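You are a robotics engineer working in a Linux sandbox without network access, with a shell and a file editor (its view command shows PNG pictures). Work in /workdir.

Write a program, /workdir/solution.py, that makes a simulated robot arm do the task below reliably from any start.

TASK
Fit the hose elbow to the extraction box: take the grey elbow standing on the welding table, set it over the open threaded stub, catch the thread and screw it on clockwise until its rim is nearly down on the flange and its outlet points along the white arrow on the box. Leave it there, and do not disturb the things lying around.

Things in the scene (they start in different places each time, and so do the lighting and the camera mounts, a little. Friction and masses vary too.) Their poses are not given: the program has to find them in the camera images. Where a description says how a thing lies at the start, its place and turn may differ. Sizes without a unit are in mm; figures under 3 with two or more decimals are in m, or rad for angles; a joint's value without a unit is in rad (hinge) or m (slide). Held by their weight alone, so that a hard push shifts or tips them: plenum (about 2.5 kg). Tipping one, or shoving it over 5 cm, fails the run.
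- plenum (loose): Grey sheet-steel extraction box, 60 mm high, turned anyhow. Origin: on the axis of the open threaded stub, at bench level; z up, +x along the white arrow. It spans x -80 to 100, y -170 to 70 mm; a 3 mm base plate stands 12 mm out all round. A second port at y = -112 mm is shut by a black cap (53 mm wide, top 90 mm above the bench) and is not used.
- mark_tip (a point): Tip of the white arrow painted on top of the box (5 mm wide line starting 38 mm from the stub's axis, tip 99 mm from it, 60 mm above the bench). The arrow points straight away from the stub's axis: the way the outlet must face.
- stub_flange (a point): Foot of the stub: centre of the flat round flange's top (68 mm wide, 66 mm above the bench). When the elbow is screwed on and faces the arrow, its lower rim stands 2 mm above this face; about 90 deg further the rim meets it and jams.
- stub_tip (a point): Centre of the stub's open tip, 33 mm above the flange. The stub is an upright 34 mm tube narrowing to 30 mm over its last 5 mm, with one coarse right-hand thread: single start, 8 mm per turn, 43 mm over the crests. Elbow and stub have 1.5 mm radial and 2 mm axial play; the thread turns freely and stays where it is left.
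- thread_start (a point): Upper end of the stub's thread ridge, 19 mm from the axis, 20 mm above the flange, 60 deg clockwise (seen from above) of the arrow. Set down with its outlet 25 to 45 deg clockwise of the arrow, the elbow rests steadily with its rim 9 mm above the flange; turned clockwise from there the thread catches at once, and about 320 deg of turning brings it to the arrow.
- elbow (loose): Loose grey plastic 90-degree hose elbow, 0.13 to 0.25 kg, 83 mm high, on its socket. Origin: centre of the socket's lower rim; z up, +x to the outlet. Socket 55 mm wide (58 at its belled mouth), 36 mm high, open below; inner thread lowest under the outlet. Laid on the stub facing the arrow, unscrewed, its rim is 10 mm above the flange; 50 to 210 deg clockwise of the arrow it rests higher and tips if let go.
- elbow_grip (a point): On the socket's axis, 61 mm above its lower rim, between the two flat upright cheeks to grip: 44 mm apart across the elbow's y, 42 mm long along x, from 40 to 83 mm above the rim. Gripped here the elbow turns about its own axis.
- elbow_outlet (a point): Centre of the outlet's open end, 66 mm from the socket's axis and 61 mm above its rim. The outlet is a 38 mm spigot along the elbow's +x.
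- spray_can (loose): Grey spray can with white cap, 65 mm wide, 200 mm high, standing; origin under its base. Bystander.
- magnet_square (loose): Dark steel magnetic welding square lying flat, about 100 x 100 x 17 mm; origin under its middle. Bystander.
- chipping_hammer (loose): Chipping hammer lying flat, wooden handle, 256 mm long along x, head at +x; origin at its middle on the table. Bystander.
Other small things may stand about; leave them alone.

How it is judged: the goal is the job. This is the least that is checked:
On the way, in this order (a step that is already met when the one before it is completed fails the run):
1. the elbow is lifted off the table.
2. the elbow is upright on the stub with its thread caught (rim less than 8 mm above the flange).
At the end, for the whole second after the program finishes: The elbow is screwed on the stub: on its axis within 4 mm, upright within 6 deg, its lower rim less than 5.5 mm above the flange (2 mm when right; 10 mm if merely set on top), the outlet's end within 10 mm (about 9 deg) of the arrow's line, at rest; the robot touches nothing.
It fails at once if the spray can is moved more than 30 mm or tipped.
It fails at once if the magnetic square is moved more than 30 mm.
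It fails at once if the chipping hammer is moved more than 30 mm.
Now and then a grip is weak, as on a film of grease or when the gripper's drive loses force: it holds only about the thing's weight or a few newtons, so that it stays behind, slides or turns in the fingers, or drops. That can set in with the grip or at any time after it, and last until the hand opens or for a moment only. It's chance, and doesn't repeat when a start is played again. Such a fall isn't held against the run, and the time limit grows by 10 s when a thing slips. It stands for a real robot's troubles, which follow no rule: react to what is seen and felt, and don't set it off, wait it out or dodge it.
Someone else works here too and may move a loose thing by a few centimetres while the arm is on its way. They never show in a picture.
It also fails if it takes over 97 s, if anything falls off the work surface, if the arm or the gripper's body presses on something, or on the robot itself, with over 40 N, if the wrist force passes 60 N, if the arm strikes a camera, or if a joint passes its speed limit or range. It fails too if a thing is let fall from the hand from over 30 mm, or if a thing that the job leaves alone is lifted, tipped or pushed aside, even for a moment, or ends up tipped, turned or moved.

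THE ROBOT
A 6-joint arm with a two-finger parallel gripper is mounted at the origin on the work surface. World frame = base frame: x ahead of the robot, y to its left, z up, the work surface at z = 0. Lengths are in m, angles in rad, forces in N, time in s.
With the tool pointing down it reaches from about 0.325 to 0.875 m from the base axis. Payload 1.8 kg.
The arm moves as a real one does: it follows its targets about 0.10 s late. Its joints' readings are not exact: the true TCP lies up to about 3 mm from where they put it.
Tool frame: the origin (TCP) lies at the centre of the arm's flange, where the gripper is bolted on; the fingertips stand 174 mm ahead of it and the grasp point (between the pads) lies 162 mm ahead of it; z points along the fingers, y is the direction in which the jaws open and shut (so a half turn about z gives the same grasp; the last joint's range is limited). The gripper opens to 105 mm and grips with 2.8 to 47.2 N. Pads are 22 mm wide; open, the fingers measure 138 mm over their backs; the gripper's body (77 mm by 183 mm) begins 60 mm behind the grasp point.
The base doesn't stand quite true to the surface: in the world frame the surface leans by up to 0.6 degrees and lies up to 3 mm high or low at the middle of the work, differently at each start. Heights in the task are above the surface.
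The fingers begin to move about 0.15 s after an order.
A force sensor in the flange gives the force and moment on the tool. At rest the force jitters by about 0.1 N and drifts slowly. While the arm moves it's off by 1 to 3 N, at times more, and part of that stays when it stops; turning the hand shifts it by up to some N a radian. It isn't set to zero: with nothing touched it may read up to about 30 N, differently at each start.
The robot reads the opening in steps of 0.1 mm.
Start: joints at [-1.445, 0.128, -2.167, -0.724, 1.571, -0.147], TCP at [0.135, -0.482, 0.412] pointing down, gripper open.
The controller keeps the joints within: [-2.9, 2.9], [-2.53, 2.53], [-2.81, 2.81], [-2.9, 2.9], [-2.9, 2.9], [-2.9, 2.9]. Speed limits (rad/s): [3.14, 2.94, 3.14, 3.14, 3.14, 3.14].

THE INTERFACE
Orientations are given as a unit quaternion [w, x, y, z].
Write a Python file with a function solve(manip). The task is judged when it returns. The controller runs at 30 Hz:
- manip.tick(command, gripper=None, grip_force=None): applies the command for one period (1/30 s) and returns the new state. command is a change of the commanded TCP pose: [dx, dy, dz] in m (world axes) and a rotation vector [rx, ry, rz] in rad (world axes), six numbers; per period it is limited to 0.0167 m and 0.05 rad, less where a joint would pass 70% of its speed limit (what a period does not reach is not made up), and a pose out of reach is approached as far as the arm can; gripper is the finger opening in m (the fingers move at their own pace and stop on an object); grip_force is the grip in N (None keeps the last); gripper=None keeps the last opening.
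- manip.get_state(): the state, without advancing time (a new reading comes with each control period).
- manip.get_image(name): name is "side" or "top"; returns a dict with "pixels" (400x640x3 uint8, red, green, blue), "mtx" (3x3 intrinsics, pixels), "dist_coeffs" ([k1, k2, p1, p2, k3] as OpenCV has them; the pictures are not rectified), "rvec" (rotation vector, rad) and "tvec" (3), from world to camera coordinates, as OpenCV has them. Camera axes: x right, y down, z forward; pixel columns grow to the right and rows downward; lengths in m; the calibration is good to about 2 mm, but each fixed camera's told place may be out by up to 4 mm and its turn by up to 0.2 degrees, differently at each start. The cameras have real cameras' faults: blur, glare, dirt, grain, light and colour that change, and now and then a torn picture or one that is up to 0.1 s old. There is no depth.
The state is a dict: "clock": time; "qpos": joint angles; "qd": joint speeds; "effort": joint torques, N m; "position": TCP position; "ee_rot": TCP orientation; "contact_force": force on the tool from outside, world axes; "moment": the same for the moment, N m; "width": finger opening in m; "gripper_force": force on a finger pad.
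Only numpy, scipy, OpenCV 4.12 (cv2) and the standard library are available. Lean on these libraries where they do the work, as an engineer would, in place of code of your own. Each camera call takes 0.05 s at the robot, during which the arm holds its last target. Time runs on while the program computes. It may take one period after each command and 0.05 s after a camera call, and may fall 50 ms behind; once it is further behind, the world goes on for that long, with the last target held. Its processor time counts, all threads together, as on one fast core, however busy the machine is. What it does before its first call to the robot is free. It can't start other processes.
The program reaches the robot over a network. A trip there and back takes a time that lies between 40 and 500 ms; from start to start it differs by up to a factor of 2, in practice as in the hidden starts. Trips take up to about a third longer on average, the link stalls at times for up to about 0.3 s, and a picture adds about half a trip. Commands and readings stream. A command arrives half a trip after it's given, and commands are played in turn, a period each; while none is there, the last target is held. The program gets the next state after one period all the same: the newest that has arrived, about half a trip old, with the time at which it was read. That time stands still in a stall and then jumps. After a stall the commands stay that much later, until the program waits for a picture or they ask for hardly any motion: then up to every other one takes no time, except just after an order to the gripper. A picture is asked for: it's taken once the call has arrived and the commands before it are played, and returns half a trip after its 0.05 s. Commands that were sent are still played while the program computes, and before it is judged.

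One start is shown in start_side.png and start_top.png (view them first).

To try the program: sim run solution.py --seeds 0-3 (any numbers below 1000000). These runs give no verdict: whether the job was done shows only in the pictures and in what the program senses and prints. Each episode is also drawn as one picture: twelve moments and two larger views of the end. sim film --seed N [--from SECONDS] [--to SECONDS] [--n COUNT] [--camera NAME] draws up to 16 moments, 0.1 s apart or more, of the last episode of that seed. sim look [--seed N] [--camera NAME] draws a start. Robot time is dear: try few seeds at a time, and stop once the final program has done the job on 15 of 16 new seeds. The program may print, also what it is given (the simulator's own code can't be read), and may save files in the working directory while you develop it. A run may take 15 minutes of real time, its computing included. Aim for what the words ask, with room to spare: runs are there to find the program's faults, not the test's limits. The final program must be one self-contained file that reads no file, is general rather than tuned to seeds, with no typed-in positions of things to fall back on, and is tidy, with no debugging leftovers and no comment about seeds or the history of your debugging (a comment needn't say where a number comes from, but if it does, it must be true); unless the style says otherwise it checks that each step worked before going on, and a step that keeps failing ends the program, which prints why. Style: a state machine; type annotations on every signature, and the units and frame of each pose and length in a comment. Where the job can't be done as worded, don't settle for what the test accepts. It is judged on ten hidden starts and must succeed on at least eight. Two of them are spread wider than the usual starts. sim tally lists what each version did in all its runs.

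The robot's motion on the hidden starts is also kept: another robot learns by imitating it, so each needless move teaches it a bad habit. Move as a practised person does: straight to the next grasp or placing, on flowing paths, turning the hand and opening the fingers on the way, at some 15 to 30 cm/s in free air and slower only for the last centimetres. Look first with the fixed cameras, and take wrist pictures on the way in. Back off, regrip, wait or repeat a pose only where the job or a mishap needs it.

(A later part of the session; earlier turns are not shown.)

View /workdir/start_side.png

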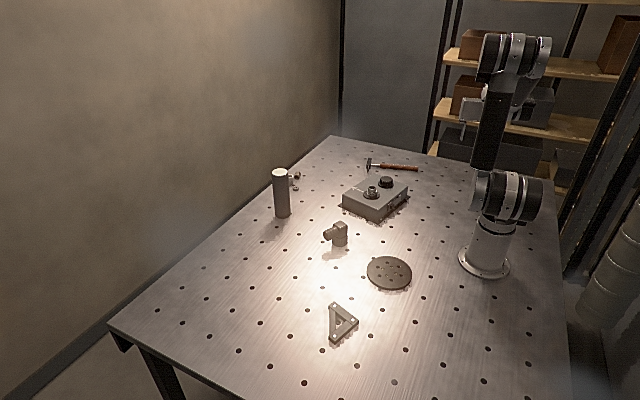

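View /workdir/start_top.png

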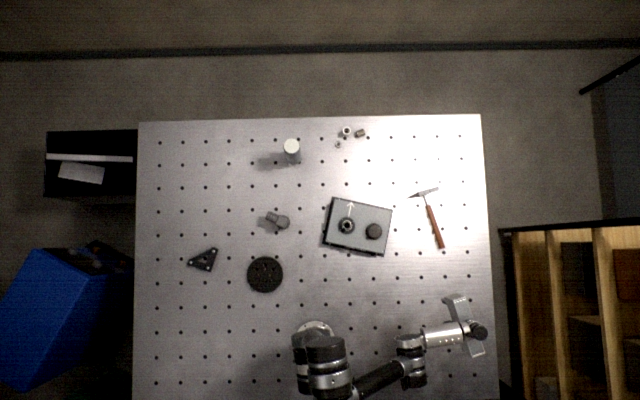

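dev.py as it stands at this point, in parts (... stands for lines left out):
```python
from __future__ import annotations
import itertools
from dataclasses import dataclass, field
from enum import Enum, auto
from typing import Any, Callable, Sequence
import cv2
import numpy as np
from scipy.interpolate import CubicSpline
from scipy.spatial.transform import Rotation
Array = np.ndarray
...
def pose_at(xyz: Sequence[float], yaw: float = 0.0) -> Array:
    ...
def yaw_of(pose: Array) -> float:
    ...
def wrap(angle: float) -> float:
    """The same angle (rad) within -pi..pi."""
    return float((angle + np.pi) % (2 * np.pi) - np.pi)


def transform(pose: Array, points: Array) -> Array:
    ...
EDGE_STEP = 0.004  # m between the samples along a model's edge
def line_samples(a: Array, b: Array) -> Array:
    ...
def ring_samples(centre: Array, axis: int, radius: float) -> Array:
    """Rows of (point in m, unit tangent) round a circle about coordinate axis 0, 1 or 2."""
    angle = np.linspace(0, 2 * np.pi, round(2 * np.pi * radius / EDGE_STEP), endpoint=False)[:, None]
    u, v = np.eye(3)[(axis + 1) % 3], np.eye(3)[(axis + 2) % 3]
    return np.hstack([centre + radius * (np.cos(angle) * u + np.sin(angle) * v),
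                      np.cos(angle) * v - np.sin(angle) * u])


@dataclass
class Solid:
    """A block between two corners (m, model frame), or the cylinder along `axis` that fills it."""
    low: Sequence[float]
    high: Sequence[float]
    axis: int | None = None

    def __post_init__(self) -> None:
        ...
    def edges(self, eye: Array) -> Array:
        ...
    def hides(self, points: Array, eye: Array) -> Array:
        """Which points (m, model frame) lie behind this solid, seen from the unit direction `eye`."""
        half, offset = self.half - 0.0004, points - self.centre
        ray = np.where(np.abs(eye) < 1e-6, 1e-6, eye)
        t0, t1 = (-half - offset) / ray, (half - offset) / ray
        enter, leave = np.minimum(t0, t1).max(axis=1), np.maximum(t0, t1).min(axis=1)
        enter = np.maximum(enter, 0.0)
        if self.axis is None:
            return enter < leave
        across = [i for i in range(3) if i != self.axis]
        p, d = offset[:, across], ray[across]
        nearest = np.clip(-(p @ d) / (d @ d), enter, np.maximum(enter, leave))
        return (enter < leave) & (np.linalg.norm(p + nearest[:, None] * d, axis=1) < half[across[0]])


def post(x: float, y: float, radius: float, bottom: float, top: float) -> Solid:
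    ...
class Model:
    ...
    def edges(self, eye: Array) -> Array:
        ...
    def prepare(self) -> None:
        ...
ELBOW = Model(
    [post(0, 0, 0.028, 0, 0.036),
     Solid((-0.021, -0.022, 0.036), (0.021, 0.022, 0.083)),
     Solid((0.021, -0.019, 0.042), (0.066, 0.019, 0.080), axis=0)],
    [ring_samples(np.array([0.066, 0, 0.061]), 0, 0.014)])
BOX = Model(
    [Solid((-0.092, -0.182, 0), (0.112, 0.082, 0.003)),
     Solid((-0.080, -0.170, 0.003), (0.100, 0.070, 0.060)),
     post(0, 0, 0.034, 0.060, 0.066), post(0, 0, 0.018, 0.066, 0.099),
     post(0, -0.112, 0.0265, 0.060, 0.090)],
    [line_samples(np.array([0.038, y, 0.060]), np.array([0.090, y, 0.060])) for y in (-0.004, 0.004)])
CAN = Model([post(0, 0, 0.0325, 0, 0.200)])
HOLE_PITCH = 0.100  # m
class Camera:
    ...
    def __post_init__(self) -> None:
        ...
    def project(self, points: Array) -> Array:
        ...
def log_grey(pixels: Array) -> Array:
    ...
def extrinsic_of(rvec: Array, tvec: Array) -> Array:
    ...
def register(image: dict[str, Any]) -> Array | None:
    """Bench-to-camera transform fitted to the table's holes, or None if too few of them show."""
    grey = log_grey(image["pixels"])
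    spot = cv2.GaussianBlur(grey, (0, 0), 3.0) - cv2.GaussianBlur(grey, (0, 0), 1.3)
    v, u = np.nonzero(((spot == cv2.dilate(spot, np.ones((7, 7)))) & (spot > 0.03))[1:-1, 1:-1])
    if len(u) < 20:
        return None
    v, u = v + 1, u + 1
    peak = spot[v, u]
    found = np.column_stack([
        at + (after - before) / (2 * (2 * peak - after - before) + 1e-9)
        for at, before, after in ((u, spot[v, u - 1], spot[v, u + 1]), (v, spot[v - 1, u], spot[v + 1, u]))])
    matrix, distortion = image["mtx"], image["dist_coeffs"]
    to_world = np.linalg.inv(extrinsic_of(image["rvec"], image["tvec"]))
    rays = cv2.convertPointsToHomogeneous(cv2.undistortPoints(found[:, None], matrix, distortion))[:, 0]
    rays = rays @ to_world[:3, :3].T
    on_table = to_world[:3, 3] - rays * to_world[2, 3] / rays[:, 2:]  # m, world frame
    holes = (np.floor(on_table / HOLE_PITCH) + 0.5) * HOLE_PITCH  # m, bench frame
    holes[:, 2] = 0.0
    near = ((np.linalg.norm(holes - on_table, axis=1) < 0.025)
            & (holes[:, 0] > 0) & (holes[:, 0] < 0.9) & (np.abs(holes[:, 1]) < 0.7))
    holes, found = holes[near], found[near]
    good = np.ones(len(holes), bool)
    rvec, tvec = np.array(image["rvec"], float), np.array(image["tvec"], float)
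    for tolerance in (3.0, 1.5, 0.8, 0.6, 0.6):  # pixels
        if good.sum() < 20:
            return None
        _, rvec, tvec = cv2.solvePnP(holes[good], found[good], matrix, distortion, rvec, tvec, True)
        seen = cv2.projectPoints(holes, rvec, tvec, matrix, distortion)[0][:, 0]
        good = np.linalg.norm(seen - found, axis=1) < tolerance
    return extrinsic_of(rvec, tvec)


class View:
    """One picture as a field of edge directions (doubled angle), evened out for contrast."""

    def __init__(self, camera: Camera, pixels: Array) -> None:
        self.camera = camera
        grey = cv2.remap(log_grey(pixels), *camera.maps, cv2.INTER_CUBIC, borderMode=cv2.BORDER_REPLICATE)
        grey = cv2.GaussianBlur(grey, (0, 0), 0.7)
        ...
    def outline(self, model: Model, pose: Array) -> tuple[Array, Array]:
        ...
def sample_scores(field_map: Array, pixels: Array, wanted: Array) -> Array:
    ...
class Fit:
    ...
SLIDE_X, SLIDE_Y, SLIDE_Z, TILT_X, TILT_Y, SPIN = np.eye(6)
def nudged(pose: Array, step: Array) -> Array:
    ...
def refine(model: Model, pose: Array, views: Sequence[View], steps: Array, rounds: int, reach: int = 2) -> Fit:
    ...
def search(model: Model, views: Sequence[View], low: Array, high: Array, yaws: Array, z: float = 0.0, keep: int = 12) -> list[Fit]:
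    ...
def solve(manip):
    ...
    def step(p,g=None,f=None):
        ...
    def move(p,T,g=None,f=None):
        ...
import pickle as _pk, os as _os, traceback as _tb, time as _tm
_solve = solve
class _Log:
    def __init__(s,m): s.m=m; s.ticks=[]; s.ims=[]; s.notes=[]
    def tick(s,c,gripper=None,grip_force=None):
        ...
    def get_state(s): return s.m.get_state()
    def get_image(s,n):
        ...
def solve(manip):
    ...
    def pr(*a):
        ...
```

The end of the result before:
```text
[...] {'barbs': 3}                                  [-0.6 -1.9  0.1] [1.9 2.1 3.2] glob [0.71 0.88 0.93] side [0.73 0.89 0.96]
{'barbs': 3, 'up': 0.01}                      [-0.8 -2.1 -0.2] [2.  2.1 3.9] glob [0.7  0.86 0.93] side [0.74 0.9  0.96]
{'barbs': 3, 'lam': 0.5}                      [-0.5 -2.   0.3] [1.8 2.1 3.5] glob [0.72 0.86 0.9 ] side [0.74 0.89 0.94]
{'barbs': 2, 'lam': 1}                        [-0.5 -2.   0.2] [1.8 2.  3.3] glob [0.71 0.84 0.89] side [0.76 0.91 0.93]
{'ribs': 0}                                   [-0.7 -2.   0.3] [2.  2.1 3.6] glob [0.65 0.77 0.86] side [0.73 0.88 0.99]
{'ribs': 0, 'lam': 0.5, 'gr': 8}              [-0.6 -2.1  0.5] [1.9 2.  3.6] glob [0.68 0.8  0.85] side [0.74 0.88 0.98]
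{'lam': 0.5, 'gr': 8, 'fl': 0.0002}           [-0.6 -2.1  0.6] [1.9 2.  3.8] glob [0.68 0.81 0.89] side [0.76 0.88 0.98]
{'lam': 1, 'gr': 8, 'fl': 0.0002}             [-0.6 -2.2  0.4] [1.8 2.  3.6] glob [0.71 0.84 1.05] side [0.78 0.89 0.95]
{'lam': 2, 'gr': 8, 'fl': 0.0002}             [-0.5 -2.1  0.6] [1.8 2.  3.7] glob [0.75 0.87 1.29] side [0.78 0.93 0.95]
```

```bash
cd /workdir; cat > solution.py <<'E'
"""Screw the hose elbow onto the extraction box's stub, outlet along the arrow.

Units are m, rad, N and s unless a comment says otherwise. Frames:
  world  the robot's base frame, used only when talking to the robot;
  bench  the world frame levelled to the table top (z = 0 on it), used for everything else;
  model  a thing's own frame, as the task defines it.
A pose is a 4x4 matrix from a model frame to the bench frame. A hand pose is [x, y, z, yaw]: the
grasp point (m, bench) of the downward-pointing tool and its x axis's heading (rad, not wrapped).
A screw angle is how far (rad) the outlet has turned clockwise from the arrow: 2 pi when done.
"""
from __future__ import annotations

import itertools
from collections import Counter, deque
from dataclasses import dataclass, field
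from enum import Enum, auto
from typing import Any, Callable, Iterator, Sequence

import cv2
import numpy as np
from scipy.ndimage import maximum_filter
from scipy.spatial.transform import Rotation

Array = np.ndarray

# Robot
PERIOD = 1 / 30  # s
TOOL_LENGTH = 0.162  # m, TCP to grasp point along tool z
ARM_OFFSET = 0.0733  # m, sideways from the base axis to the arm's plane
WRIST_LIMIT = 2.86  # rad, a little inside the last joint's range
NEAREST_REACH = 0.34  # m from the base axis
SPEED = 0.28  # m/s in free air
TURN_SPEED = 1.4  # rad/s in free air
OPENING = 0.080  # m between the pads when going round the elbow
GRIP_FORCE = 45.0  # N

# Parts
CHEEK_WIDTH = 0.044  # m
GRIP_HEIGHT = 0.061  # m, grasp point above the elbow's rim
CLEAR_HEIGHT = 0.112  # m, grasp point above the rim with the fingertips clear of the elbow
FLANGE_HEIGHT = 0.066  # m above the bench
STUB_LENGTH = 0.033  # m above the flange
PITCH = 0.008  # m per turn
START_ANGLE = np.radians(35)  # screw angle at which the elbow is set down
LATEST_START = np.radians(42)  # screw angle; not far beyond it the elbow lands on the thread's start

# Table
HOLE_PITCH = 0.100  # m, square grid of holes with the robot's base in the middle of a cell
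WORK_LOW, WORK_HIGH = np.array([0.20, -0.60]), np.array([0.88, 0.60])  # m, bench: area searched

UP = np.array([0.0, 0.0, 1.0, 0.0])  # hand-pose directions
TURN = np.array([0.0, 0.0, 0.0, 1.0])
SLIDE_X, SLIDE_Y, SLIDE_Z, _, _, SPIN = np.eye(6)  # directions of a change of pose, bench axes


class JobFailed(Exception):
    """The job cannot go on; the message says why."""


# ------------------------------------------------------------------------------------ geometry

def pose_at(xyz: Sequence[float], yaw: float = 0.0) -> Array:
    """Upright pose at xyz (m, bench), turned by yaw (rad)."""
    pose = np.eye(4)
    c, s = np.cos(yaw), np.sin(yaw)
    pose[:2, :2] = [[c, -s], [s, c]]
    pose[:3, 3] = xyz
    return pose


def yaw_of(pose: Array) -> float:
    """Heading (rad, bench) of a pose's x axis."""
    return float(np.arctan2(pose[1, 0], pose[0, 0]))


def wrap(angle: float) -> float:
    """The same angle (rad) within -pi..pi."""
    return float((angle + np.pi) % (2 * np.pi) - np.pi)


def transform(pose: Array, points: Array) -> Array:
    """Points (m) given in a pose's own frame, in its parent frame."""
    return points @ pose[:3, :3].T + pose[:3, 3]


def nudged(pose: Array, step: Array) -> Array:
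    """The pose shifted by step[:3] (m) and turned about its origin by step[3:] (rad), bench axes."""
    moved = pose.copy()
    moved[:3, 3] += step[:3]
    moved[:3, :3] = cv2.Rodrigues(step[3:])[0] @ pose[:3, :3]
    return moved


def distance(a: Array, b: Array) -> float:
    """Horizontal distance (m) between two poses."""
    return float(np.linalg.norm(a[:2, 3] - b[:2, 3]))


def rim_gap(angle: float) -> float:
    """Height (m) of the rim above the flange while the elbow rests on the thread at a screw angle."""
    return 0.002 + PITCH * (1 - angle / (2 * np.pi))


def wrist_angle(xy: Array, yaw: float) -> float:
    """Last joint's angle (rad) with the hand over xy (m, bench) at yaw (rad); clockwise raises it."""
    return float(np.arctan2(xy[1], xy[0]) - np.arcsin(ARM_OFFSET / np.hypot(xy[0], xy[1])) - yaw)


# -------------------------------------------------------------------------------- shape models

EDGE_STEP = 0.004  # m between samples along an edge
VIEW_STEP = np.radians(6)  # between the viewing directions for which edges are stored


def line_samples(a: Array, b: Array) -> Array:
    """Rows of (point, unit tangent) along the line from a to b (m, model frame)."""
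    length = np.linalg.norm(b - a)
    count = max(2, round(length / EDGE_STEP))
    along = (np.arange(count)[:, None] + 0.5) / count
    return np.hstack([a + along * (b - a), np.tile((b - a) / length, (count, 1))])


def ring_samples(centre: Array, axis: int, radius: float) -> Array:
    """Rows of (point, unit tangent) round a circle (m, model frame) about axis 0, 1 or 2."""
    angle = np.linspace(0, 2 * np.pi, round(2 * np.pi * radius / EDGE_STEP), endpoint=False)[:, None]
    u, v = np.eye(3)[(axis + 1) % 3], np.eye(3)[(axis + 2) % 3]
    return np.hstack([centre + radius * (np.cos(angle) * u + np.sin(angle) * v),
                      np.cos(angle) * v - np.sin(angle) * u])


class Solid:
    """A block between two corners (m, model frame), or the cylinder along `axis` that fills it."""

    def __init__(self, low: Sequence[float], high: Sequence[float], axis: int | None = None) -> None:
        self.centre, self.half = (np.array(high) + low) / 2, (np.array(high) - low) / 2
        self.axis = axis
        self.across = [i for i in range(3) if i != axis]

    def edges(self, eye: Array) -> Array:
        """Samples of the creases, and of the outline as seen from the unit direction `eye`."""
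        if self.axis is None:
            corners = self.centre + self.half * list(itertools.product((-1, 1), repeat=3))
            return np.vstack([line_samples(a, b) for a, b in itertools.combinations(corners, 2)
                              if np.count_nonzero(a != b) == 1 and np.linalg.norm(b - a) > EDGE_STEP])
        along, radius = np.eye(3)[self.axis], self.half[self.across[0]]
        a, b = self.centre - along * self.half, self.centre + along * self.half
        rows = [ring_samples(a, self.axis, radius), ring_samples(b, self.axis, radius)]
        side = np.cross(along, eye)
        if np.linalg.norm(side) > 0.35:
            side *= radius / np.linalg.norm(side)
            rows += [line_samples(a + side, b + side), line_samples(a - side, b - side)]
        return np.vstack(rows)

    def hides(self, points: Array, eye: Array) -> Array:
        """Which points (m, model frame) lie behind this solid, seen from the unit direction `eye`."""
        half, offset = self.half - 0.0004, points - self.centre
        ray = np.where(np.abs(eye) < 1e-6, 1e-6, eye)
        t0, t1 = (-half - offset) / ray, (half - offset) / ray
        enter, leave = np.maximum(np.minimum(t0, t1).max(axis=1), 0), np.maximum(t0, t1).min(axis=1)
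        if self.axis is None:
            return enter < leave
        p, d = offset[:, self.across], ray[self.across]
        nearest = np.clip(-(p @ d) / (d @ d), enter, np.maximum(enter, leave))
        return (enter < leave) & (np.linalg.norm(p + nearest[:, None] * d, axis=1) < half[self.across[0]])

    def clearance(self, points: Array) -> Array:
        """Lower bound on each point's distance (m) from this solid; negative inside. Model frame."""
        offset = points - self.centre
        gap = (np.abs(offset) - self.half).max(axis=-1)
        if self.axis is None:
            return gap
        return np.maximum(gap, np.linalg.norm(offset[..., self.across], axis=-1) - self.half[self.across[0]])


def post(x: float, y: float, radius: float, bottom: float, top: float) -> Solid:
    """An upright cylinder (m, model frame)."""
    return Solid((x - radius, y - radius, bottom), (x + radius, y + radius, top), axis=2)


@dataclass
class Model:
    """A thing as solids, edge samples of marks on them, and solids that only hide it (model frame)."""
    solids: list[Solid]
    marks: list[Array] = field(default_factory=list)
    screens: list[Solid] = field(default_factory=list)
    stored: dict[tuple[int, int], Array] = field(default_factory=dict)

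    def edges(self, eye: Array) -> Array:
        """Rows of (point in m, tangent) of the edges seen from the direction `eye`, model frame."""
        key = (round(np.arctan2(eye[1], eye[0]) / VIEW_STEP) % 60,
               round(np.arctan2(eye[2], np.hypot(eye[0], eye[1])) / VIEW_STEP))
        if key not in self.stored:
            eye = self.direction(*key)
            rows = np.vstack([solid.edges(eye) for solid in self.solids] + self.marks)
            hidden = np.any([solid.hides(rows[:, :3], eye) for solid in self.solids + self.screens], axis=0)
            self.stored[key] = rows if hidden.all() else rows[~hidden]
        return self.stored[key]

    @staticmethod
    def direction(azimuth: int, elevation: int) -> Array:
        """Unit vector (model frame) for angles counted in view steps."""
        az, el = azimuth * VIEW_STEP, elevation * VIEW_STEP
        return np.array([np.cos(el) * np.cos(az), np.cos(el) * np.sin(az), np.sin(el)])

    def prepare(self) -> None:
        """Store the edges for all views from above."""
        for key in itertools.product(range(60), range(16)):
            self.edges(self.direction(*key))

    def clearance(self, pose: Array, points: Array) -> Array:
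        """Distance (m) of points (m, bench) from the thing at a pose; negative inside."""
        local = transform(np.linalg.inv(pose), points)
        return np.min([solid.clearance(local) for solid in self.solids], axis=0)


# The elbow's head has rounded edges, so it is modelled 2 mm inside its faces.
ELBOW = Model([post(0, 0, 0.029, 0, 0.037),
               Solid((-0.019, -0.020, 0.037), (0.019, 0.020, 0.081)),
               Solid((0.019, -0.0185, 0.0425), (0.066, 0.0185, 0.0795), axis=0)],
              [ring_samples(np.array([0.066, 0, 0.061]), 0, 0.0145)])
HELD_ELBOW = Model(ELBOW.solids, ELBOW.marks,
                   [Solid((-0.011, 0.021, 0.049), (0.011, 0.039, 0.121)),
                    Solid((-0.011, -0.039, 0.049), (0.011, -0.021, 0.121)),
                    Solid((-0.030, -0.092, 0.121), (0.030, 0.092, 0.200))])
BOX = Model([Solid((-0.092, -0.182, 0), (0.112, 0.082, 0.003)),
             Solid((-0.080, -0.170, 0.003), (0.100, 0.070, 0.060)),
             post(0, 0, 0.034, 0.060, 0.066), post(0, 0, 0.018, 0.066, 0.099),
             post(0, -0.112, 0.0265, 0.060, 0.090)],
            [line_samples(np.array([0.038, y, 0.060]), np.array([0.090, y, 0.060])) for y in (-0.004, 0.004)])
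CAN = Model([post(0, 0, 0.0325, 0, 0.200)])

# Points on the gripper's outside and on a held elbow (m, from the grasp point, hand axes, z up).
HAND_POINTS = np.array([*itertools.product((-0.03, 0.03), np.linspace(-0.092, 0.092, 9), (0.06, 0.10)),
                        *itertools.product((-0.03, 0.0, 0.03), (-0.092, 0.092), (0.06, 0.08)),
                        *itertools.product((-0.011, 0.011), (-0.057, 0.057), (-0.012, 0.02))])
LOAD_POINTS = np.array([*itertools.product((-0.029, 0.0, 0.029), (-0.029, 0.0, 0.029), (-GRIP_HEIGHT,)),
                        *itertools.product((-0.066, 0.066), (-0.019, 0.019), (-0.019,))])


# -------------------------------------------------------------------------------------- vision

def extrinsic_of(rvec: Array, tvec: Array) -> Array:
    """The 4x4 transform for OpenCV's rotation vector (rad) and translation (m)."""
    return nudged(np.eye(4), np.concatenate([np.ravel(tvec), np.ravel(rvec)]))


def log_grey(pixels: Array) -> Array:
    """Brightness on a log scale, so that edges in light and in shade count alike."""
    return np.log(cv2.cvtColor(pixels.astype(np.float32), cv2.COLOR_RGB2GRAY) + 40)


def register(image: dict[str, Any]) -> Array | None:
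    """Bench-to-camera transform (m) fitted to the table's holes, or None if too few of them show."""
    grey = log_grey(image["pixels"])
    spot = cv2.GaussianBlur(grey, (0, 0), 3.0) - cv2.GaussianBlur(grey, (0, 0), 1.3)
    peaks = (spot == cv2.dilate(spot, np.ones((7, 7)))) & (spot > 0.025)
    v, u = np.argwhere(peaks[1:-1, 1:-1]).T + 1
    if len(u) == 0:
        return None
    found = np.column_stack([  # pixels, from a parabola through each peak
        at + (after - before) / (2 * (2 * spot[v, u] - after - before) + 1e-9)
        for at, before, after in ((u, spot[v, u - 1], spot[v, u + 1]), (v, spot[v - 1, u], spot[v + 1, u]))])
    matrix, distortion = image["mtx"], image["dist_coeffs"]
    rvec, tvec = np.array(image["rvec"], float), np.array(image["tvec"], float)
    to_world = np.linalg.inv(extrinsic_of(rvec, tvec))
    rays = cv2.convertPointsToHomogeneous(cv2.undistortPoints(found[:, None], matrix, distortion))[:, 0]
    rays = rays @ to_world[:3, :3].T
    on_table = to_world[:3, 3] - rays * to_world[2, 3] / rays[:, 2:]  # m, world
    holes = (np.floor(on_table / HOLE_PITCH) + 0.5) * HOLE_PITCH * [1, 1, 0]  # m, bench
    near = ((np.linalg.norm(holes - on_table, axis=1) < 0.025)
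            & (holes[:, 0] > 0) & (holes[:, 0] < 0.9) & (np.abs(holes[:, 1]) < 0.7))
    holes, found = holes[near], found[near]
    good = np.ones(len(holes), bool)
    for tolerance in (3.0, 1.5, 0.8, 0.6, 0.6):  # pixels
        if good.sum() < 25:
            return None
        _, rvec, tvec = cv2.solvePnP(holes[good], found[good], matrix, distortion, rvec, tvec, True)
        seen = cv2.projectPoints(holes, rvec, tvec, matrix, distortion)[0][:, 0]
        good = np.linalg.norm(seen - found, axis=1) < tolerance
    return extrinsic_of(rvec, tvec)


class Camera:
    """A fixed camera; `extrinsic` takes points (m) from the bench frame to the camera frame."""

    def __init__(self, image: dict[str, Any], extrinsic: Array) -> None:
        self.projection = image["mtx"] @ extrinsic[:3]
        self.place = np.linalg.inv(extrinsic)[:3, 3]  # m, bench
        self.maps = cv2.initUndistortRectifyMap(image["mtx"], image["dist_coeffs"], None, image["mtx"],
                                                image["pixels"].shape[1::-1], cv2.CV_32FC1)

    def project(self, points: Array) -> Array:
        """Pixels, in the undistorted picture, of points (m, bench)."""
        rays = transform(self.projection, points)
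        return rays[..., :2] / rays[..., 2:]


def calibrate(images: dict[str, dict[str, Any]]) -> tuple[dict[str, Camera], Array]:
    """The cameras in the bench frame, and the bench-to-world transform (m)."""
    told = {name: extrinsic_of(image["rvec"], image["tvec"]) for name, image in images.items()}
    fitted = {name: register(image) for name, image in images.items()}
    guesses = [np.linalg.inv(told[name]) @ fit for name, fit in fitted.items() if fit is not None]
    bench = np.eye(4)
    if guesses:  # the holes fix x, y and heading; only lean and height rest on the told camera poses
        middle = np.append((WORK_LOW + WORK_HIGH) / 2, 0.0)  # m, bench
        lean = Rotation.from_matrix([guess[:3, :3] for guess in guesses]).mean().as_rotvec() * [1, 1, 0]
        height = np.clip(np.mean([transform(guess, middle)[2] for guess in guesses]), -0.003, 0.003)
        bench = nudged(pose_at(middle), np.array([0, 0, height, *lean])) @ pose_at(-middle)
    return {name: Camera(images[name], told[name] @ bench if fit is None else fit)
            for name, fit in fitted.items()}, bench


class View:
    """One picture as a field of edge directions (doubled angle), evened out for contrast."""

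    def __init__(self, camera: Camera, pixels: Array) -> None:
        self.camera = camera
        grey = cv2.remap(log_grey(pixels), *camera.maps, cv2.INTER_CUBIC, borderMode=cv2.BORDER_REPLICATE)
        grey = cv2.GaussianBlur(grey, (0, 0), 0.5)
        gx, gy = cv2.Scharr(grey, -1, 1, 0) / 32, cv2.Scharr(grey, -1, 0, 1) / 32
        power = gx * gx + gy * gy
        grain = 3 * float(np.median(power[100::3, 150:500:3])) + 2e-5
        scale = 0.1 * power + 0.9 * cv2.GaussianBlur(power, (0, 0), 2.0) + grain
        self.field = cv2.merge([(gx * gx - gy * gy) / scale, 2 * gx * gy / scale])

    def outline(self, model: Model, pose: Array) -> tuple[Array, Array]:
        """A model's visible edge points (m, bench), and the weighted field each should meet."""
        rows = model.edges((self.camera.place - pose[:3, 3] - [0, 0, 0.05]) @ pose[:3, :3])
        points = transform(pose, rows[:, :3])
        ahead = points + 0.001 * rows[:, 3:] @ pose[:3, :3].T
        tx, ty = (self.camera.project(ahead) - self.camera.project(points)).T
        length = np.hypot(tx, ty) + 1e-9
        wanted = np.column_stack([ty * ty - tx * tx, -2 * tx * ty]) / (length[:, None] * length.sum())
        return points, wanted.astype(np.float32)


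@dataclass
class Fit:
    """A pose (bench) and how well the model's edges match there: near 0 on bare table."""
    pose: Array
    score: float


TABLE_STEPS = np.array([0.002 * SLIDE_X, 0.002 * SLIDE_Y, 0.04 * SPIN])  # m, m, rad


def refine(model: Model, pose: Array, views: Sequence[View], steps: Array = TABLE_STEPS,
           rounds: int = 4, reach: int = 2) -> Fit:
    """Best pose nearby, on ever finer grids of the given steps (m and rad, bench axes)."""
    grid = np.array(list(itertools.product(range(-reach, reach + 1), repeat=len(steps))), np.float32)
    fit = Fit(pose, 0.0)
    for _ in range(rounds):
        scores = np.zeros(len(grid))
        for view in views:
            points, wanted = view.outline(model, fit.pose)
            pixels = view.camera.project(points)
            moved = points + steps[:, None, :3] + np.cross(steps[:, None, 3:], points - fit.pose[:3, 3])
            flow = (view.camera.project(moved) - pixels).reshape(len(steps), -1).astype(np.float32)
            trials = (grid @ flow).reshape(len(grid), -1, 2) + pixels.astype(np.float32)
            met = cv2.remap(view.field, trials, None, cv2.INTER_LINEAR)
            scores += met.reshape(len(grid), -1) @ wanted.ravel() / len(views)
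        best = int(np.argmax(scores))
        fit, steps = Fit(nudged(fit.pose, grid[best] @ steps), float(scores[best])), steps / 2
    return fit


def search(model: Model, views: Sequence[View], low: Array, high: Array, yaws: Array,
           allowed: Callable[[Array], Array] | None = None, keep: int = 10) -> Fit:
    """Best pose standing on the bench between two corners (m, bench), starting from the given yaws.

    `allowed` says which places (m, bench) the origin may have.
    """
    cell, tile = 0.007, 50  # m between places; places along the side of a tile that shares one outline
    places = np.stack(np.meshgrid(np.arange(low[0], high[0], cell), np.arange(low[1], high[1], cell), 0.0,
                                  indexing="ij"), axis=-1)[:, :, 0]
    scores = np.zeros((len(yaws), *places.shape[:2]), np.float32)
    for view in views:
        soft = cv2.GaussianBlur(view.field, (0, 0), 0.9)
        for i, j in itertools.product(range(0, places.shape[0], tile), range(0, places.shape[1], tile)):
            block = places[i:i + tile, j:j + tile]
            centre = block.mean(axis=(0, 1))
            shifts = ((block - centre).reshape(-1, 3) @ view.camera.projection[:, :3].T).astype(np.float32)
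            for k, yaw in enumerate(yaws):
                points, wanted = view.outline(model, pose_at(centre, yaw))
                thin = max(1, len(points) // 50)
                rays = transform(view.camera.projection, points[::thin]).astype(np.float32)
                u, v, w = (shifts[:, n, None] + rays[:, n] for n in range(3))
                met = cv2.remap(soft, u / w, v / w, cv2.INTER_NEAREST).reshape(*block.shape[:2], -1)
                scores[k, i:i + tile, j:j + tile] += met @ (thin * wanted[::thin].ravel())
    if allowed is not None:
        scores[:, ~allowed(places)] = -1.0
    peaks = np.argwhere(scores == maximum_filter(scores, (1, 3, 3)))
    peaks = peaks[np.argsort(-scores[tuple(peaks.T)])[:keep]]
    fits = [refine(model, pose_at(places[i, j], yaws[k]), views, 1.5 * TABLE_STEPS, 2) for k, i, j in peaks]
    return refine(model, max(fits, key=lambda fit: fit.score).pose, views)


def all_round(count: int) -> Array:
    """Evenly spaced yaws (rad) over a full turn."""
    return np.linspace(0, 2 * np.pi, count, endpoint=False)


@dataclass
class Sighting:
    """A thing's pose (bench) from both cameras, and the side camera's own fit for later comparison."""
    model: Model
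    pose: Array
    side: Fit

    def follow(self, view: View) -> bool:
        """Update the pose if a new side view shows the thing moved; False if it is not seen."""
        here = refine(self.model, self.side.pose, [view])
        if here.score > 0.8 * self.side.score and distance(here.pose, self.side.pose) < 0.003:
            return True
        xy = self.side.pose[:2, 3]
        found = search(self.model, [view], xy - 0.07, xy + 0.07,
                       yaw_of(self.side.pose) + np.radians([-24, -16, -8, 0, 8, 16, 24]), keep=6)
        found = max(here, found, key=lambda fit: fit.score)
        if found.score < 0.65 * self.side.score:
            return False
        self.pose, self.side = found.pose @ np.linalg.inv(self.side.pose) @ self.pose, found
        return True


# -------------------------------------------------------------------------------------- motion

def progress(duration: float, ramp: float) -> Array:
    """Share of a move done after each period: smooth ramps (s) round a steady speed."""
    time = np.arange(0.5, np.ceil(duration / PERIOD)) * PERIOD
    speed = np.sin(np.pi / 2 * np.minimum(np.minimum(time, time[::-1]) / ramp, 1.0)) ** 2
    return np.cumsum(speed) / speed.sum()


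def timed(path: Array, speed: float = SPEED, ramp: float = 0.45) -> Array:
    """Hand poses, one per period, along a path of hand poses, within a speed (m/s)."""
    steps = np.diff(path, axis=0)
    times = np.maximum(np.linalg.norm(steps[:, :3], axis=1) / speed, np.abs(steps[:, 3]) / TURN_SPEED)
    times = np.append(0.0, np.cumsum(times + 1e-6))
    ramp = min(ramp, 0.2 + times[-1])
    at = times[-1] * progress(max(times[-1], ramp) + ramp, ramp)
    return np.column_stack([np.interp(at, times, column) for column in path.T])


def hand_clearance(path: Array, points: Array, model: Model, pose: Array) -> Array:
    """Gap (m) at each hand pose between points carried by the hand and a thing at a pose (bench)."""
    c, s = np.cos(path[:, 3:]), np.sin(path[:, 3:])
    x, y, z = points.T
    placed = np.stack([c * x - s * y, s * x + c * y, z + 0 * c], axis=-1) + path[:, None, :3]
    return model.clearance(pose, placed).min(axis=1)


def plan(start: Array, goal: Array, rise: float, points: Array,
         obstacles: Sequence[tuple[Model, Array, float]]) -> Array:
    """The shortest of a family of arcs between two hand poses that keeps clear of things.

    The arc leaves straight up if `rise` (m) is positive. Obstacles are (model, pose, margin in m).
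    """
    s = np.linspace(0, 1, 41)[:, None]
    blend = np.hstack([(1 - s) ** 3, 3 * s * (1 - s) ** 2, 3 * s * s * (1 - s), s ** 3])
    chord = goal - start
    sideways = np.array([-chord[1], chord[0], 0, 0]) / max(np.hypot(chord[0], chord[1]), 0.01)
    best, least = start[None], np.inf
    options = sorted(itertools.product((0, -0.06, 0.06, -0.14, 0.14), (0, 0.04, 0.10, 0.20)),
                     key=lambda option: np.hypot(*option))
    for swing, lift in options:
        first = start + (rise + lift) * UP if rise > 0 else start + chord / 3 + swing * sideways + lift * UP
        second = goal - chord * [0.3, 0.3, 0, 0.15] + swing * sideways + (0.03 + lift) * UP
        path = blend @ np.array([start, first, second, goal])
        cost = np.maximum(NEAREST_REACH - np.hypot(path[:, 0], path[:, 1]), 0).sum()
        for model, pose, margin in obstacles:
            gaps = hand_clearance(path, points, model, pose)
            cost += (np.maximum(min(margin, gaps[0], gaps[-1]) - 0.002 - gaps, 0)).sum()
        if cost < least:
            best, least = path, cost
        if cost == 0:
            break
    return best


class Hand:
    """The robot, commanded and read in hand poses (m and rad, bench)."""

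    def __init__(self, manip: Any, bench: Array) -> None:
        self.manip, self.bench = manip, bench  # bench-to-world transform (m)
        self.state = manip.get_state()
        self.forces = deque([self.state["contact_force"]], maxlen=5)  # N, world
        self.zero = np.zeros(3)  # N, world
        self.opening: float | None = None  # m
        self.target = self.pose
        self.tcp = self.state["position"]  # m, world, as commanded
        self.rotation = Rotation.from_euler("xz", [np.pi, self.target[3]])  # world, as commanded

    @property
    def pose(self) -> Array:
        """The hand pose as last read."""
        joints = self.state["qpos"]
        tool_z = Rotation.from_quat(self.state["ee_rot"], scalar_first=True).apply([0, 0, 1])
        point = transform(np.linalg.inv(self.bench), self.state["position"] + TOOL_LENGTH * tool_z)
        return np.append(point, joints[0] - joints[5])

    @property
    def force(self) -> Array:
        """Smoothed force on the tool since the last tare (N, world axes)."""
        return np.mean(list(self.forces)[-3:], axis=0) - self.zero

    @property
    def holding(self) -> bool:
        """Whether the pads are shut on something as wide as the elbow's cheeks."""
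        return -0.003 < self.state["width"] - CHEEK_WIDTH < 0.004

    def tare(self) -> None:
        self.zero = np.mean(self.forces, axis=0)

    def step(self, target: Array) -> None:
        """Command a hand pose for one period."""
        tcp = transform(self.bench, target[:3] + [0, 0, TOOL_LENGTH])
        rotation = Rotation.from_matrix(self.bench[:3, :3]) * Rotation.from_euler("xz", [np.pi, target[3]])
        command = np.append(tcp - self.tcp, (rotation * self.rotation.inv()).as_rotvec())
        self.state = self.manip.tick(command, gripper=self.opening, grip_force=GRIP_FORCE)
        self.target, self.tcp, self.rotation = target, tcp, rotation
        self.forces.append(self.state["contact_force"])

    def follow(self, poses: Array, loaded: bool = False) -> bool:
        """Play hand poses, one per period; if `loaded`, brake and return False once the load is gone."""
        for pose in poses:
            stride = pose - self.target
            if loaded and not self.holding:
                for share in np.linspace(0.9, 0.0, 8):
                    self.step(self.target + share * stride)
                return False
            self.step(pose)
        return True

    def move(self, goal: Array, speed: float = SPEED) -> None:
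        """Go straight to a hand pose at up to a speed (m/s)."""
        self.follow(timed(np.array([self.target, goal]), speed))

    def hold(self, duration: float, until: Callable[[], bool] = lambda: False) -> bool:
        """Stay put for at most a duration (s); True as soon as the condition is met."""
        for _ in range(round(duration / PERIOD)):
            self.step(self.target)
            if until():
                return True
        return False

    def grip(self) -> bool:
        """Shut the fingers; True if they meet the cheeks."""
        self.opening = 0.0
        self.hold(2.0, lambda: self.state["gripper_force"] > 0.5 * GRIP_FORCE or self.state["width"] < 0.03)
        return self.hold(0.5, lambda: self.holding)

    def let_go(self) -> None:
        """Open the fingers, and give them time to leave the cheeks."""
        self.opening = OPENING
        self.hold(0.23)


# ------------------------------------------------------------------------------------- the job

class State(Enum):
    SURVEY = auto()
    REACH = auto()
    GRASP = auto()
    CARRY = auto()
    SEAT = auto()
    SCREW = auto()
    REGRIP = auto()
    INSPECT = auto()
    DONE = auto()


class Job:
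    """The state machine: each handler does one step, checks it, and returns the next state."""

    def __init__(self, manip: Any) -> None:
        self.manip = manip
        images = {name: manip.get_image(name) for name in ("top", "side")}
        self.cameras, bench = calibrate(images)
        self.views = [View(self.cameras[name], image["pixels"]) for name, image in images.items()]
        self.hand = Hand(manip, bench)
        self.setbacks: Counter[str] = Counter()
        self.box: Sighting
        self.elbow: Sighting
        self.can: Array  # pose, bench
        self.grip_yaw = 0.0  # rad, hand's yaw minus the elbow's
        self.grip_height = GRIP_HEIGHT  # m, grasp point above the rim
        self.angle = START_ANGLE  # screw angle

    def run(self) -> None:
        handlers: dict[State, Callable[[], State]] = {
            State.SURVEY: self.survey, State.REACH: self.reach, State.GRASP: self.grasp,
            State.CARRY: self.carry, State.SEAT: self.seat, State.SCREW: self.screw,
            State.REGRIP: self.regrip, State.INSPECT: self.inspect}
        state = State.SURVEY
        while state is not State.DONE:
            print(state.name.lower())
            state = handlers[state]()

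    def setback(self, what: str, allowed: int = 3) -> None:
        """Note that a step failed; end the job if it keeps failing."""
        self.setbacks[what] += 1
        if self.setbacks[what] > allowed:
            raise JobFailed(f"{what}, {self.setbacks[what]} times")
        print(what)

    def look(self, name: str) -> View:
        return View(self.cameras[name], self.manip.get_image(name)["pixels"])

    def travel(self, goal: Array, rise: float, loaded: bool = False) -> bool:
        """Arc to a hand pose, clear of the can and the box; False if the load is lost on the way."""
        points = np.vstack([HAND_POINTS, LOAD_POINTS]) if loaded else HAND_POINTS
        obstacles = [(CAN, self.can, 0.04), (BOX, self.box.pose, 0.025)]
        return self.hand.follow(timed(plan(self.hand.target, goal, rise, points, obstacles)), loaded)

    def withdraw(self) -> None:
        """Swing the open hand up and aside, and take pictures of where it was."""
        x, y, z, yaw = self.hand.target
        aside = pose_at((0, 0, 0), -0.19 / np.hypot(x, y))
        self.travel(np.append(transform(aside, np.array([x, y, max(z + 0.06, 0.21)])), yaw + yaw_of(aside)), 0.10)
        self.views = [self.look("top"), self.look("side")]

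    def set_down_wrist(self, grip_yaw: float) -> float:
        """Wrist angle (rad) for setting the elbow down; beyond the limit if the start must be earlier."""
        wrist = wrist_angle(self.box.pose[:2, 3], yaw_of(self.box.pose) - START_ANGLE + grip_yaw)
        lowest = -WRIST_LIMIT - (LATEST_START - START_ANGLE)
        return (wrist - lowest) % (2 * np.pi) + lowest

    def grasp_pose(self, slack: float) -> Array:
        """Hand pose on the elbow's cheeks, the way round that needs the fewest regrips and least turning.

        The jaws may be askew by `slack` (rad) if the wrist cannot reach further.
        """
        xy, now = self.elbow.pose[:2, 3], wrist_angle(self.hand.target, self.hand.target[3])
        options = []
        for grip_yaw in (0.0, np.pi):
            pick = wrap(wrist_angle(xy, yaw_of(self.elbow.pose) + grip_yaw))
            put = self.set_down_wrist(grip_yaw)
            regrips = np.ceil((put + 2 * np.pi - START_ANGLE - WRIST_LIMIT) / np.pi)
            cost = 100 * (abs(pick) > WRIST_LIMIT + slack) + 10 * regrips + abs(pick - now) + abs(put - pick)
            options.append((cost, np.clip(pick, -WRIST_LIMIT, WRIST_LIMIT), grip_yaw))
        _, pick, self.grip_yaw = min(options)
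        return np.array([*xy, self.elbow.pose[2, 3] + GRIP_HEIGHT, wrist_angle(xy, 0.0) - pick])

    def survey(self) -> State:
        """Find the box, the can and the elbow in the latest pair of pictures."""
        views, side = self.views, self.views[1:]
        box = search(BOX, views, WORK_LOW, WORK_HIGH, all_round(36))
        off_box = lambda places: BOX.clearance(box.pose, places) > 0.015
        can = search(CAN, views, WORK_LOW, WORK_HIGH + [0.1, 0], all_round(1), off_box)
        elbow = search(ELBOW, views, WORK_LOW, WORK_HIGH, all_round(24),
                       lambda places: off_box(places) & (CAN.clearance(can.pose, places) > 0.025), keep=20)
        print("DBG", *["%s %.0f %.2f;" % ((f.pose[:2, 3] * 1e3).round(1), np.degrees(yaw_of(f.pose)), f.score) for f in (box, can, elbow)])
        if box.score < 0.4 or elbow.score < 0.3:
            self.setback("the box and a standing elbow are not both in sight")
            self.views = [self.look("top"), self.look("side")]
            return State.SURVEY
        self.box = Sighting(BOX, box.pose, refine(BOX, box.pose, side))
        self.elbow = Sighting(ELBOW, elbow.pose, refine(ELBOW, elbow.pose, side))
        self.can = can.pose
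        return State.REACH

    def reach(self) -> State:
        """Bring the open hand over the elbow, and see that the elbow is still there."""
        self.hand.opening = OPENING
        self.travel(self.grasp_pose(0.0) + (CLEAR_HEIGHT + 0.010 - GRIP_HEIGHT) * UP, 0.0)
        old = self.elbow.pose
        if any(self.elbow.follow(self.look("side")) for _ in range(2)):
            print("DBG moved", ((self.elbow.pose - old)[:2, 3] * 1e3).round(1), np.degrees(wrap(yaw_of(self.elbow.pose) - yaw_of(old))).round(1), self.elbow.side.score)
            return State.GRASP
        self.setback("the elbow is not where it was")
        self.withdraw()
        return State.SURVEY

    def grasp(self) -> State:
        """Come down round the cheeks and grip them."""
        hand, goal = self.hand, self.grasp_pose(np.radians(4))
        if hand_clearance(goal[None], HAND_POINTS, CAN, self.can)[0] < -0.003:
            raise JobFailed("the spray can stands in the way of the grasp")
        hand.follow(timed(drop_in(hand.target, goal), 0.16))
        if hand.grip():
            self.grip_height = hand.pose[2] - self.elbow.pose[2, 3]
            print("DBG width", hand.state["width"], self.grip_height)
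            return State.CARRY
        self.setback("the fingers missed the cheeks")
        hand.let_go()
        self.withdraw()
        return State.SURVEY

    def over_stub(self, gap: float) -> Array:
        """Hand pose with the held rim a gap (m) above the flange; sets the screw angle it gives."""
        wrist = self.set_down_wrist(self.grip_yaw)
        reachable = float(np.clip(wrist, -WRIST_LIMIT, WRIST_LIMIT))
        self.angle = START_ANGLE + reachable - wrist
        xy = self.box.pose[:2, 3]
        return np.array([*xy, FLANGE_HEIGHT + gap + self.grip_height, wrist_angle(xy, 0.0) - reachable])

    def carry(self) -> State:
        """Lift the elbow over the stub, and see that both are where they should be."""
        hand = self.hand
        if not self.travel(self.over_stub(STUB_LENGTH + 0.012), 0.14, loaded=True):
            self.setback("the elbow slipped from the fingers")
            hand.let_go()
            self.withdraw()
            return State.SURVEY
        hand.hold(0.15)
        old = self.box.pose
        while not self.box.follow(self.look("side")):
            self.setback("the box is not where it was")
        print("DBG box moved", ((self.box.pose - old)[:2, 3] * 1e3).round(1), self.box.side.score)
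        return State.SEAT

    def yield_sideways(self, ignored: float) -> Array:
        """This period's shift of the hand (m, bench) with any side force beyond `ignored` (N)."""
        push = self.hand.force[:2]
        size = np.linalg.norm(push)
        speed = min(0.0010 * max(size - ignored, 0.0), 0.005)  # m/s
        return np.append(push / (size + 1e-9) * speed * PERIOD, [0.0, 0.0])

    def seat(self) -> State:
        """Lower the socket over the stub until the threads rest on each other."""
        hand = self.hand
        above = self.over_stub(STUB_LENGTH + 0.008)
        if np.linalg.norm((above - hand.target)[:2]) > 0.002:
            hand.move(above)
        hand.hold(0.1)
        hand.tare()
        flange = FLANGE_HEIGHT + self.grip_height  # m, hand's z with the rim on the flange
        seat = flange + rim_gap(self.angle)
        for _ in range(round(8.0 / PERIOD)):
            if hand.force[2] > 6.0:
                break
            to_go = hand.target[2] - seat
            speed = np.interp(to_go, [-0.006, -0.005, 0.0, 0.004, 0.022, 0.030], [0, 0.003, 0.004, 0.011, 0.011, 0.025])
            if hand.target[2] < flange + STUB_LENGTH and hand.pose[2] - hand.target[2] > 0.008:
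                speed = 0.0
            hand.step(hand.target - speed * PERIOD * UP + self.yield_sideways(1.5))
        print("DBG seat %.1f" % ((hand.pose[2] - seat) * 1e3), hand.force.round(1), ((hand.target - above)[:2] * 1e3).round(1), np.degrees(self.angle))
        if hand.pose[2] - seat > 0.006:
            raise JobFailed("blocked")
        return State.SCREW

    def screw(self) -> State:
        """Turn clockwise down the thread, to the arrow or as far as the wrist goes."""
        hand = self.hand
        room = WRIST_LIMIT - wrist_angle(hand.target, hand.target[3])
        turn = min(2 * np.pi - self.angle, room)
        shares = np.diff(progress(abs(turn) / 1.2 + 0.4, 0.4), prepend=0.0)
        for step in turn * shares:
            feed = np.clip(1 + (3.0 - hand.force[2]) / 5.0, 0.0, 1.6)
            hand.step(hand.target - step * TURN - feed * PITCH * step / (2 * np.pi) * UP + self.yield_sideways(4.0))
            self.angle += step
        print("DBG screwed", np.degrees(self.angle), "%.1f" % ((hand.target[2] - FLANGE_HEIGHT - self.grip_height - rim_gap(self.angle)) * 1e3), hand.force.round(1), hand.state["width"])
        hand.let_go()
        return State.INSPECT if self.angle > 2 * np.pi - 0.02 else State.REGRIP

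    def regrip(self) -> State:
        """Lift the fingers over the outlet, turn the hand back half a turn, and grip again."""
        hand = self.hand
        share = progress(np.pi / TURN_SPEED + 0.55, 0.55)
        time = PERIOD * np.arange(1, len(share) + 1)
        hop = np.sin(np.pi / 2 * np.minimum(np.minimum(time, time[-1] - time) / 0.65, 1.0)) ** 2
        hand.follow(hand.target + np.outer(share, np.pi * TURN) + np.outer(hop, (CLEAR_HEIGHT - GRIP_HEIGHT) * UP))
        self.grip_yaw += np.pi
        if not hand.grip():
            raise JobFailed("regrip")
        print("DBG regrip", hand.force.round(1), hand.state["width"])
        return State.SCREW

    def inspect(self) -> State:
        """Withdraw, and see that the elbow is down on the flange and faces the arrow."""
        self.withdraw()
        box = refine(BOX, self.box.pose, self.views)
        e = refine(ELBOW, box.pose @ pose_at((0, 0, FLANGE_HEIGHT + 0.002)), self.views, np.array([0.003 * SLIDE_Z, 0.06 * SPIN]), reach=3)
        print("DBG final box", ((box.pose - self.box.pose)[:2, 3] * 1e3).round(1), np.degrees(wrap(yaw_of(box.pose) - yaw_of(self.box.pose))).round(1), "rim %.1f yaw %.1f score %.2f" % ((e.pose[2, 3] - FLANGE_HEIGHT) * 1e3, np.degrees(wrap(yaw_of(e.pose) - yaw_of(box.pose))), e.score))
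        return State.DONE


def drop_in(start: Array, goal: Array) -> Array:
    """Path of hand poses that makes its sideways move and turn early and ends straight down."""
    s = np.linspace(0, 1, 41)[:, None]
    early = np.sin(np.pi / 2 * np.minimum(s / 0.3, 1.0))
    return start + (goal - start) * np.hstack([early, early, s, early])


def solve(manip: Any) -> None:
    cv2.setNumThreads(1)
    for model in (ELBOW, HELD_ELBOW, BOX, CAN):
        model.prepare()
    try:
        Job(manip).run()
    except JobFailed as reason:
        print(f"stopped: {reason}")
E
cat > go.sh <<'E'
cat solution.py $2 logwrap.py > dev.py; sim run dev.py --seeds $1 | grep -v -e "printed:" -e drawn | sed 's/(forces smoothed.*limit)//'
E
bash go.sh 0-3
```

```text
seed 0: ran (27.02 s, 0.86 s of it while the program computed)
  peaks : {'wrist_N': 14.76, 'joint_speed': 0.45}
    0.0 survey
    0.0 DBG [ 607.3 -125.2] -39 1.20; [761.8 134. ] 3 1.10; [544.3 426. ] -137 0.58;
    0.0 reach
    5.5 DBG moved [0. 0.] 0.0 0.5797027349472046
    5.5 grasp
    7.4 DBG width 0.043808 0.06167261919898444
    7.4 carry
    10.2 DBG box moved [0. 0.] 1.1954069137573242
    10.2 seat
    13.9 DBG seat 1.5 [-1.6  1.2  6.5] [-0.  0.] 35.0
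    13.9 screw
    18.5 DBG screwed 323.42821511150544 2.1 [11.6  2.1  3.6] 0.043808
    18.8 regrip
    22.3 DBG regrip [-6.9 11.3  8.7] 0.044252
    22.3 screw
    23.2 DBG screwed 359.9999999999997 2.9 [-5.  11.9 11.4] 0.044252
    23.4 inspect
    24.8 DBG final box [-0.5  7.5] -0.9 rim -1.8 yaw -1.7 score 0.50
    log 7
seed 1: ran (13.22 s, 0.87 s of it while the program computed)
  peaks : {'wrist_N': 19.51, 'joint_speed': 0.51}
    0.0 survey
    0.0 DBG [579.8   1.3] 36 1.03; [753.5  67.3] -2 0.96; [531.5 184.5] -144 0.73;
    0.0 reach
    4.8 DBG moved [-0. -0.] -0.6 0.4839763939380646
    4.8 grasp
    6.7 DBG width 0.043808 0.06102959797282884
    6.7 carry
    9.2 DBG box moved [ 4.8 -7. ] 0.9264993667602539
    9.2 seat
    11.7 DBG seat 17.3 [-3.3  4.1  7.3] [-0.1  0.2] 35.0
    11.7 stopped: blocked
    log 4
seed 2: ran (27.63 s, 0.95 s of it while the program computed)
  peaks : {'wrist_N': 15.96, 'joint_speed': 0.45}; upsets: ['elbow was moved 19 mm at 5.1 s']
    0.0 survey
    0.0 DBG [454.5 -65.2] -33 1.20; [751.8 140.5] 12 0.95; [482.8 367.5] -78 0.74;
    0.0 reach
    5.5 DBG moved [16.8 -9.2] 1.1 0.8470817804336548
    5.5 grasp
    7.6 DBG width 0.043808 0.06188138673351239
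    7.6 carry
    9.9 DBG box moved [0. 0.] 1.2464792728424072
    9.9 seat
    14.1 DBG seat 0.8 [-1.3  0.3  6.4] [0. 0.] 35.0
    14.1 screw
    18.8 DBG screwed 328.3569137744699 -0.0 [ 2.6 -0.   2. ] 0.043808
    19.0 regrip
    22.7 DBG regrip [3.7 0.8 1.8] 0.043808
    22.7 screw
    23.6 DBG screwed 359.99999999999983 -0.2 [4.9 0.5 0.4] 0.043808
    23.8 inspect
    25.1 DBG final box [ 0.5 -0.8] -0.3 rim 2.8 yaw -0.9 score 0.66
    log 5
seed 3: ran (27.22 s, 0.88 s of it while the program computed)
  peaks : {'wrist_N': 12.15, 'joint_speed': 0.45}; upsets: ['elbow was moved 25 mm at 4.3 s']
    0.0 survey
    0.0 DBG [ 558.8 -196.7] 7 1.17; [780.3  86.5] 15 1.01; [480.8 266. ] 139 0.75;
    0.0 reach
    5.1 DBG moved [-12.  21.] 0.6 0.82666015625
    5.1 grasp
    7.2 DBG width 0.043808 0.061199866539554275
    7.2 carry
    10.0 DBG box moved [0. 0.] 1.1176857948303223
    10.0 seat
    14.1 DBG seat 1.1 [-1.   2.2  6.8] [0.1 0.3] 35.0
    14.1 screw
    16.8 DBG screwed 196.90768360470116 0.5 [-3.   1.9  7.2] 0.043808
    17.1 regrip
    20.6 DBG regrip [-1.2  1.5  2.6] 0.043808
    20.6 screw
    23.4 DBG screwed 359.9999999999998 1.6 [5.4 2.2 3.8] 0.043808
    23.6 inspect
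    24.9 DBG final box [ 0.  -0.3] 0.0 rim 2.0 yaw -3.4 score 0.71
    log 6
4 run
```

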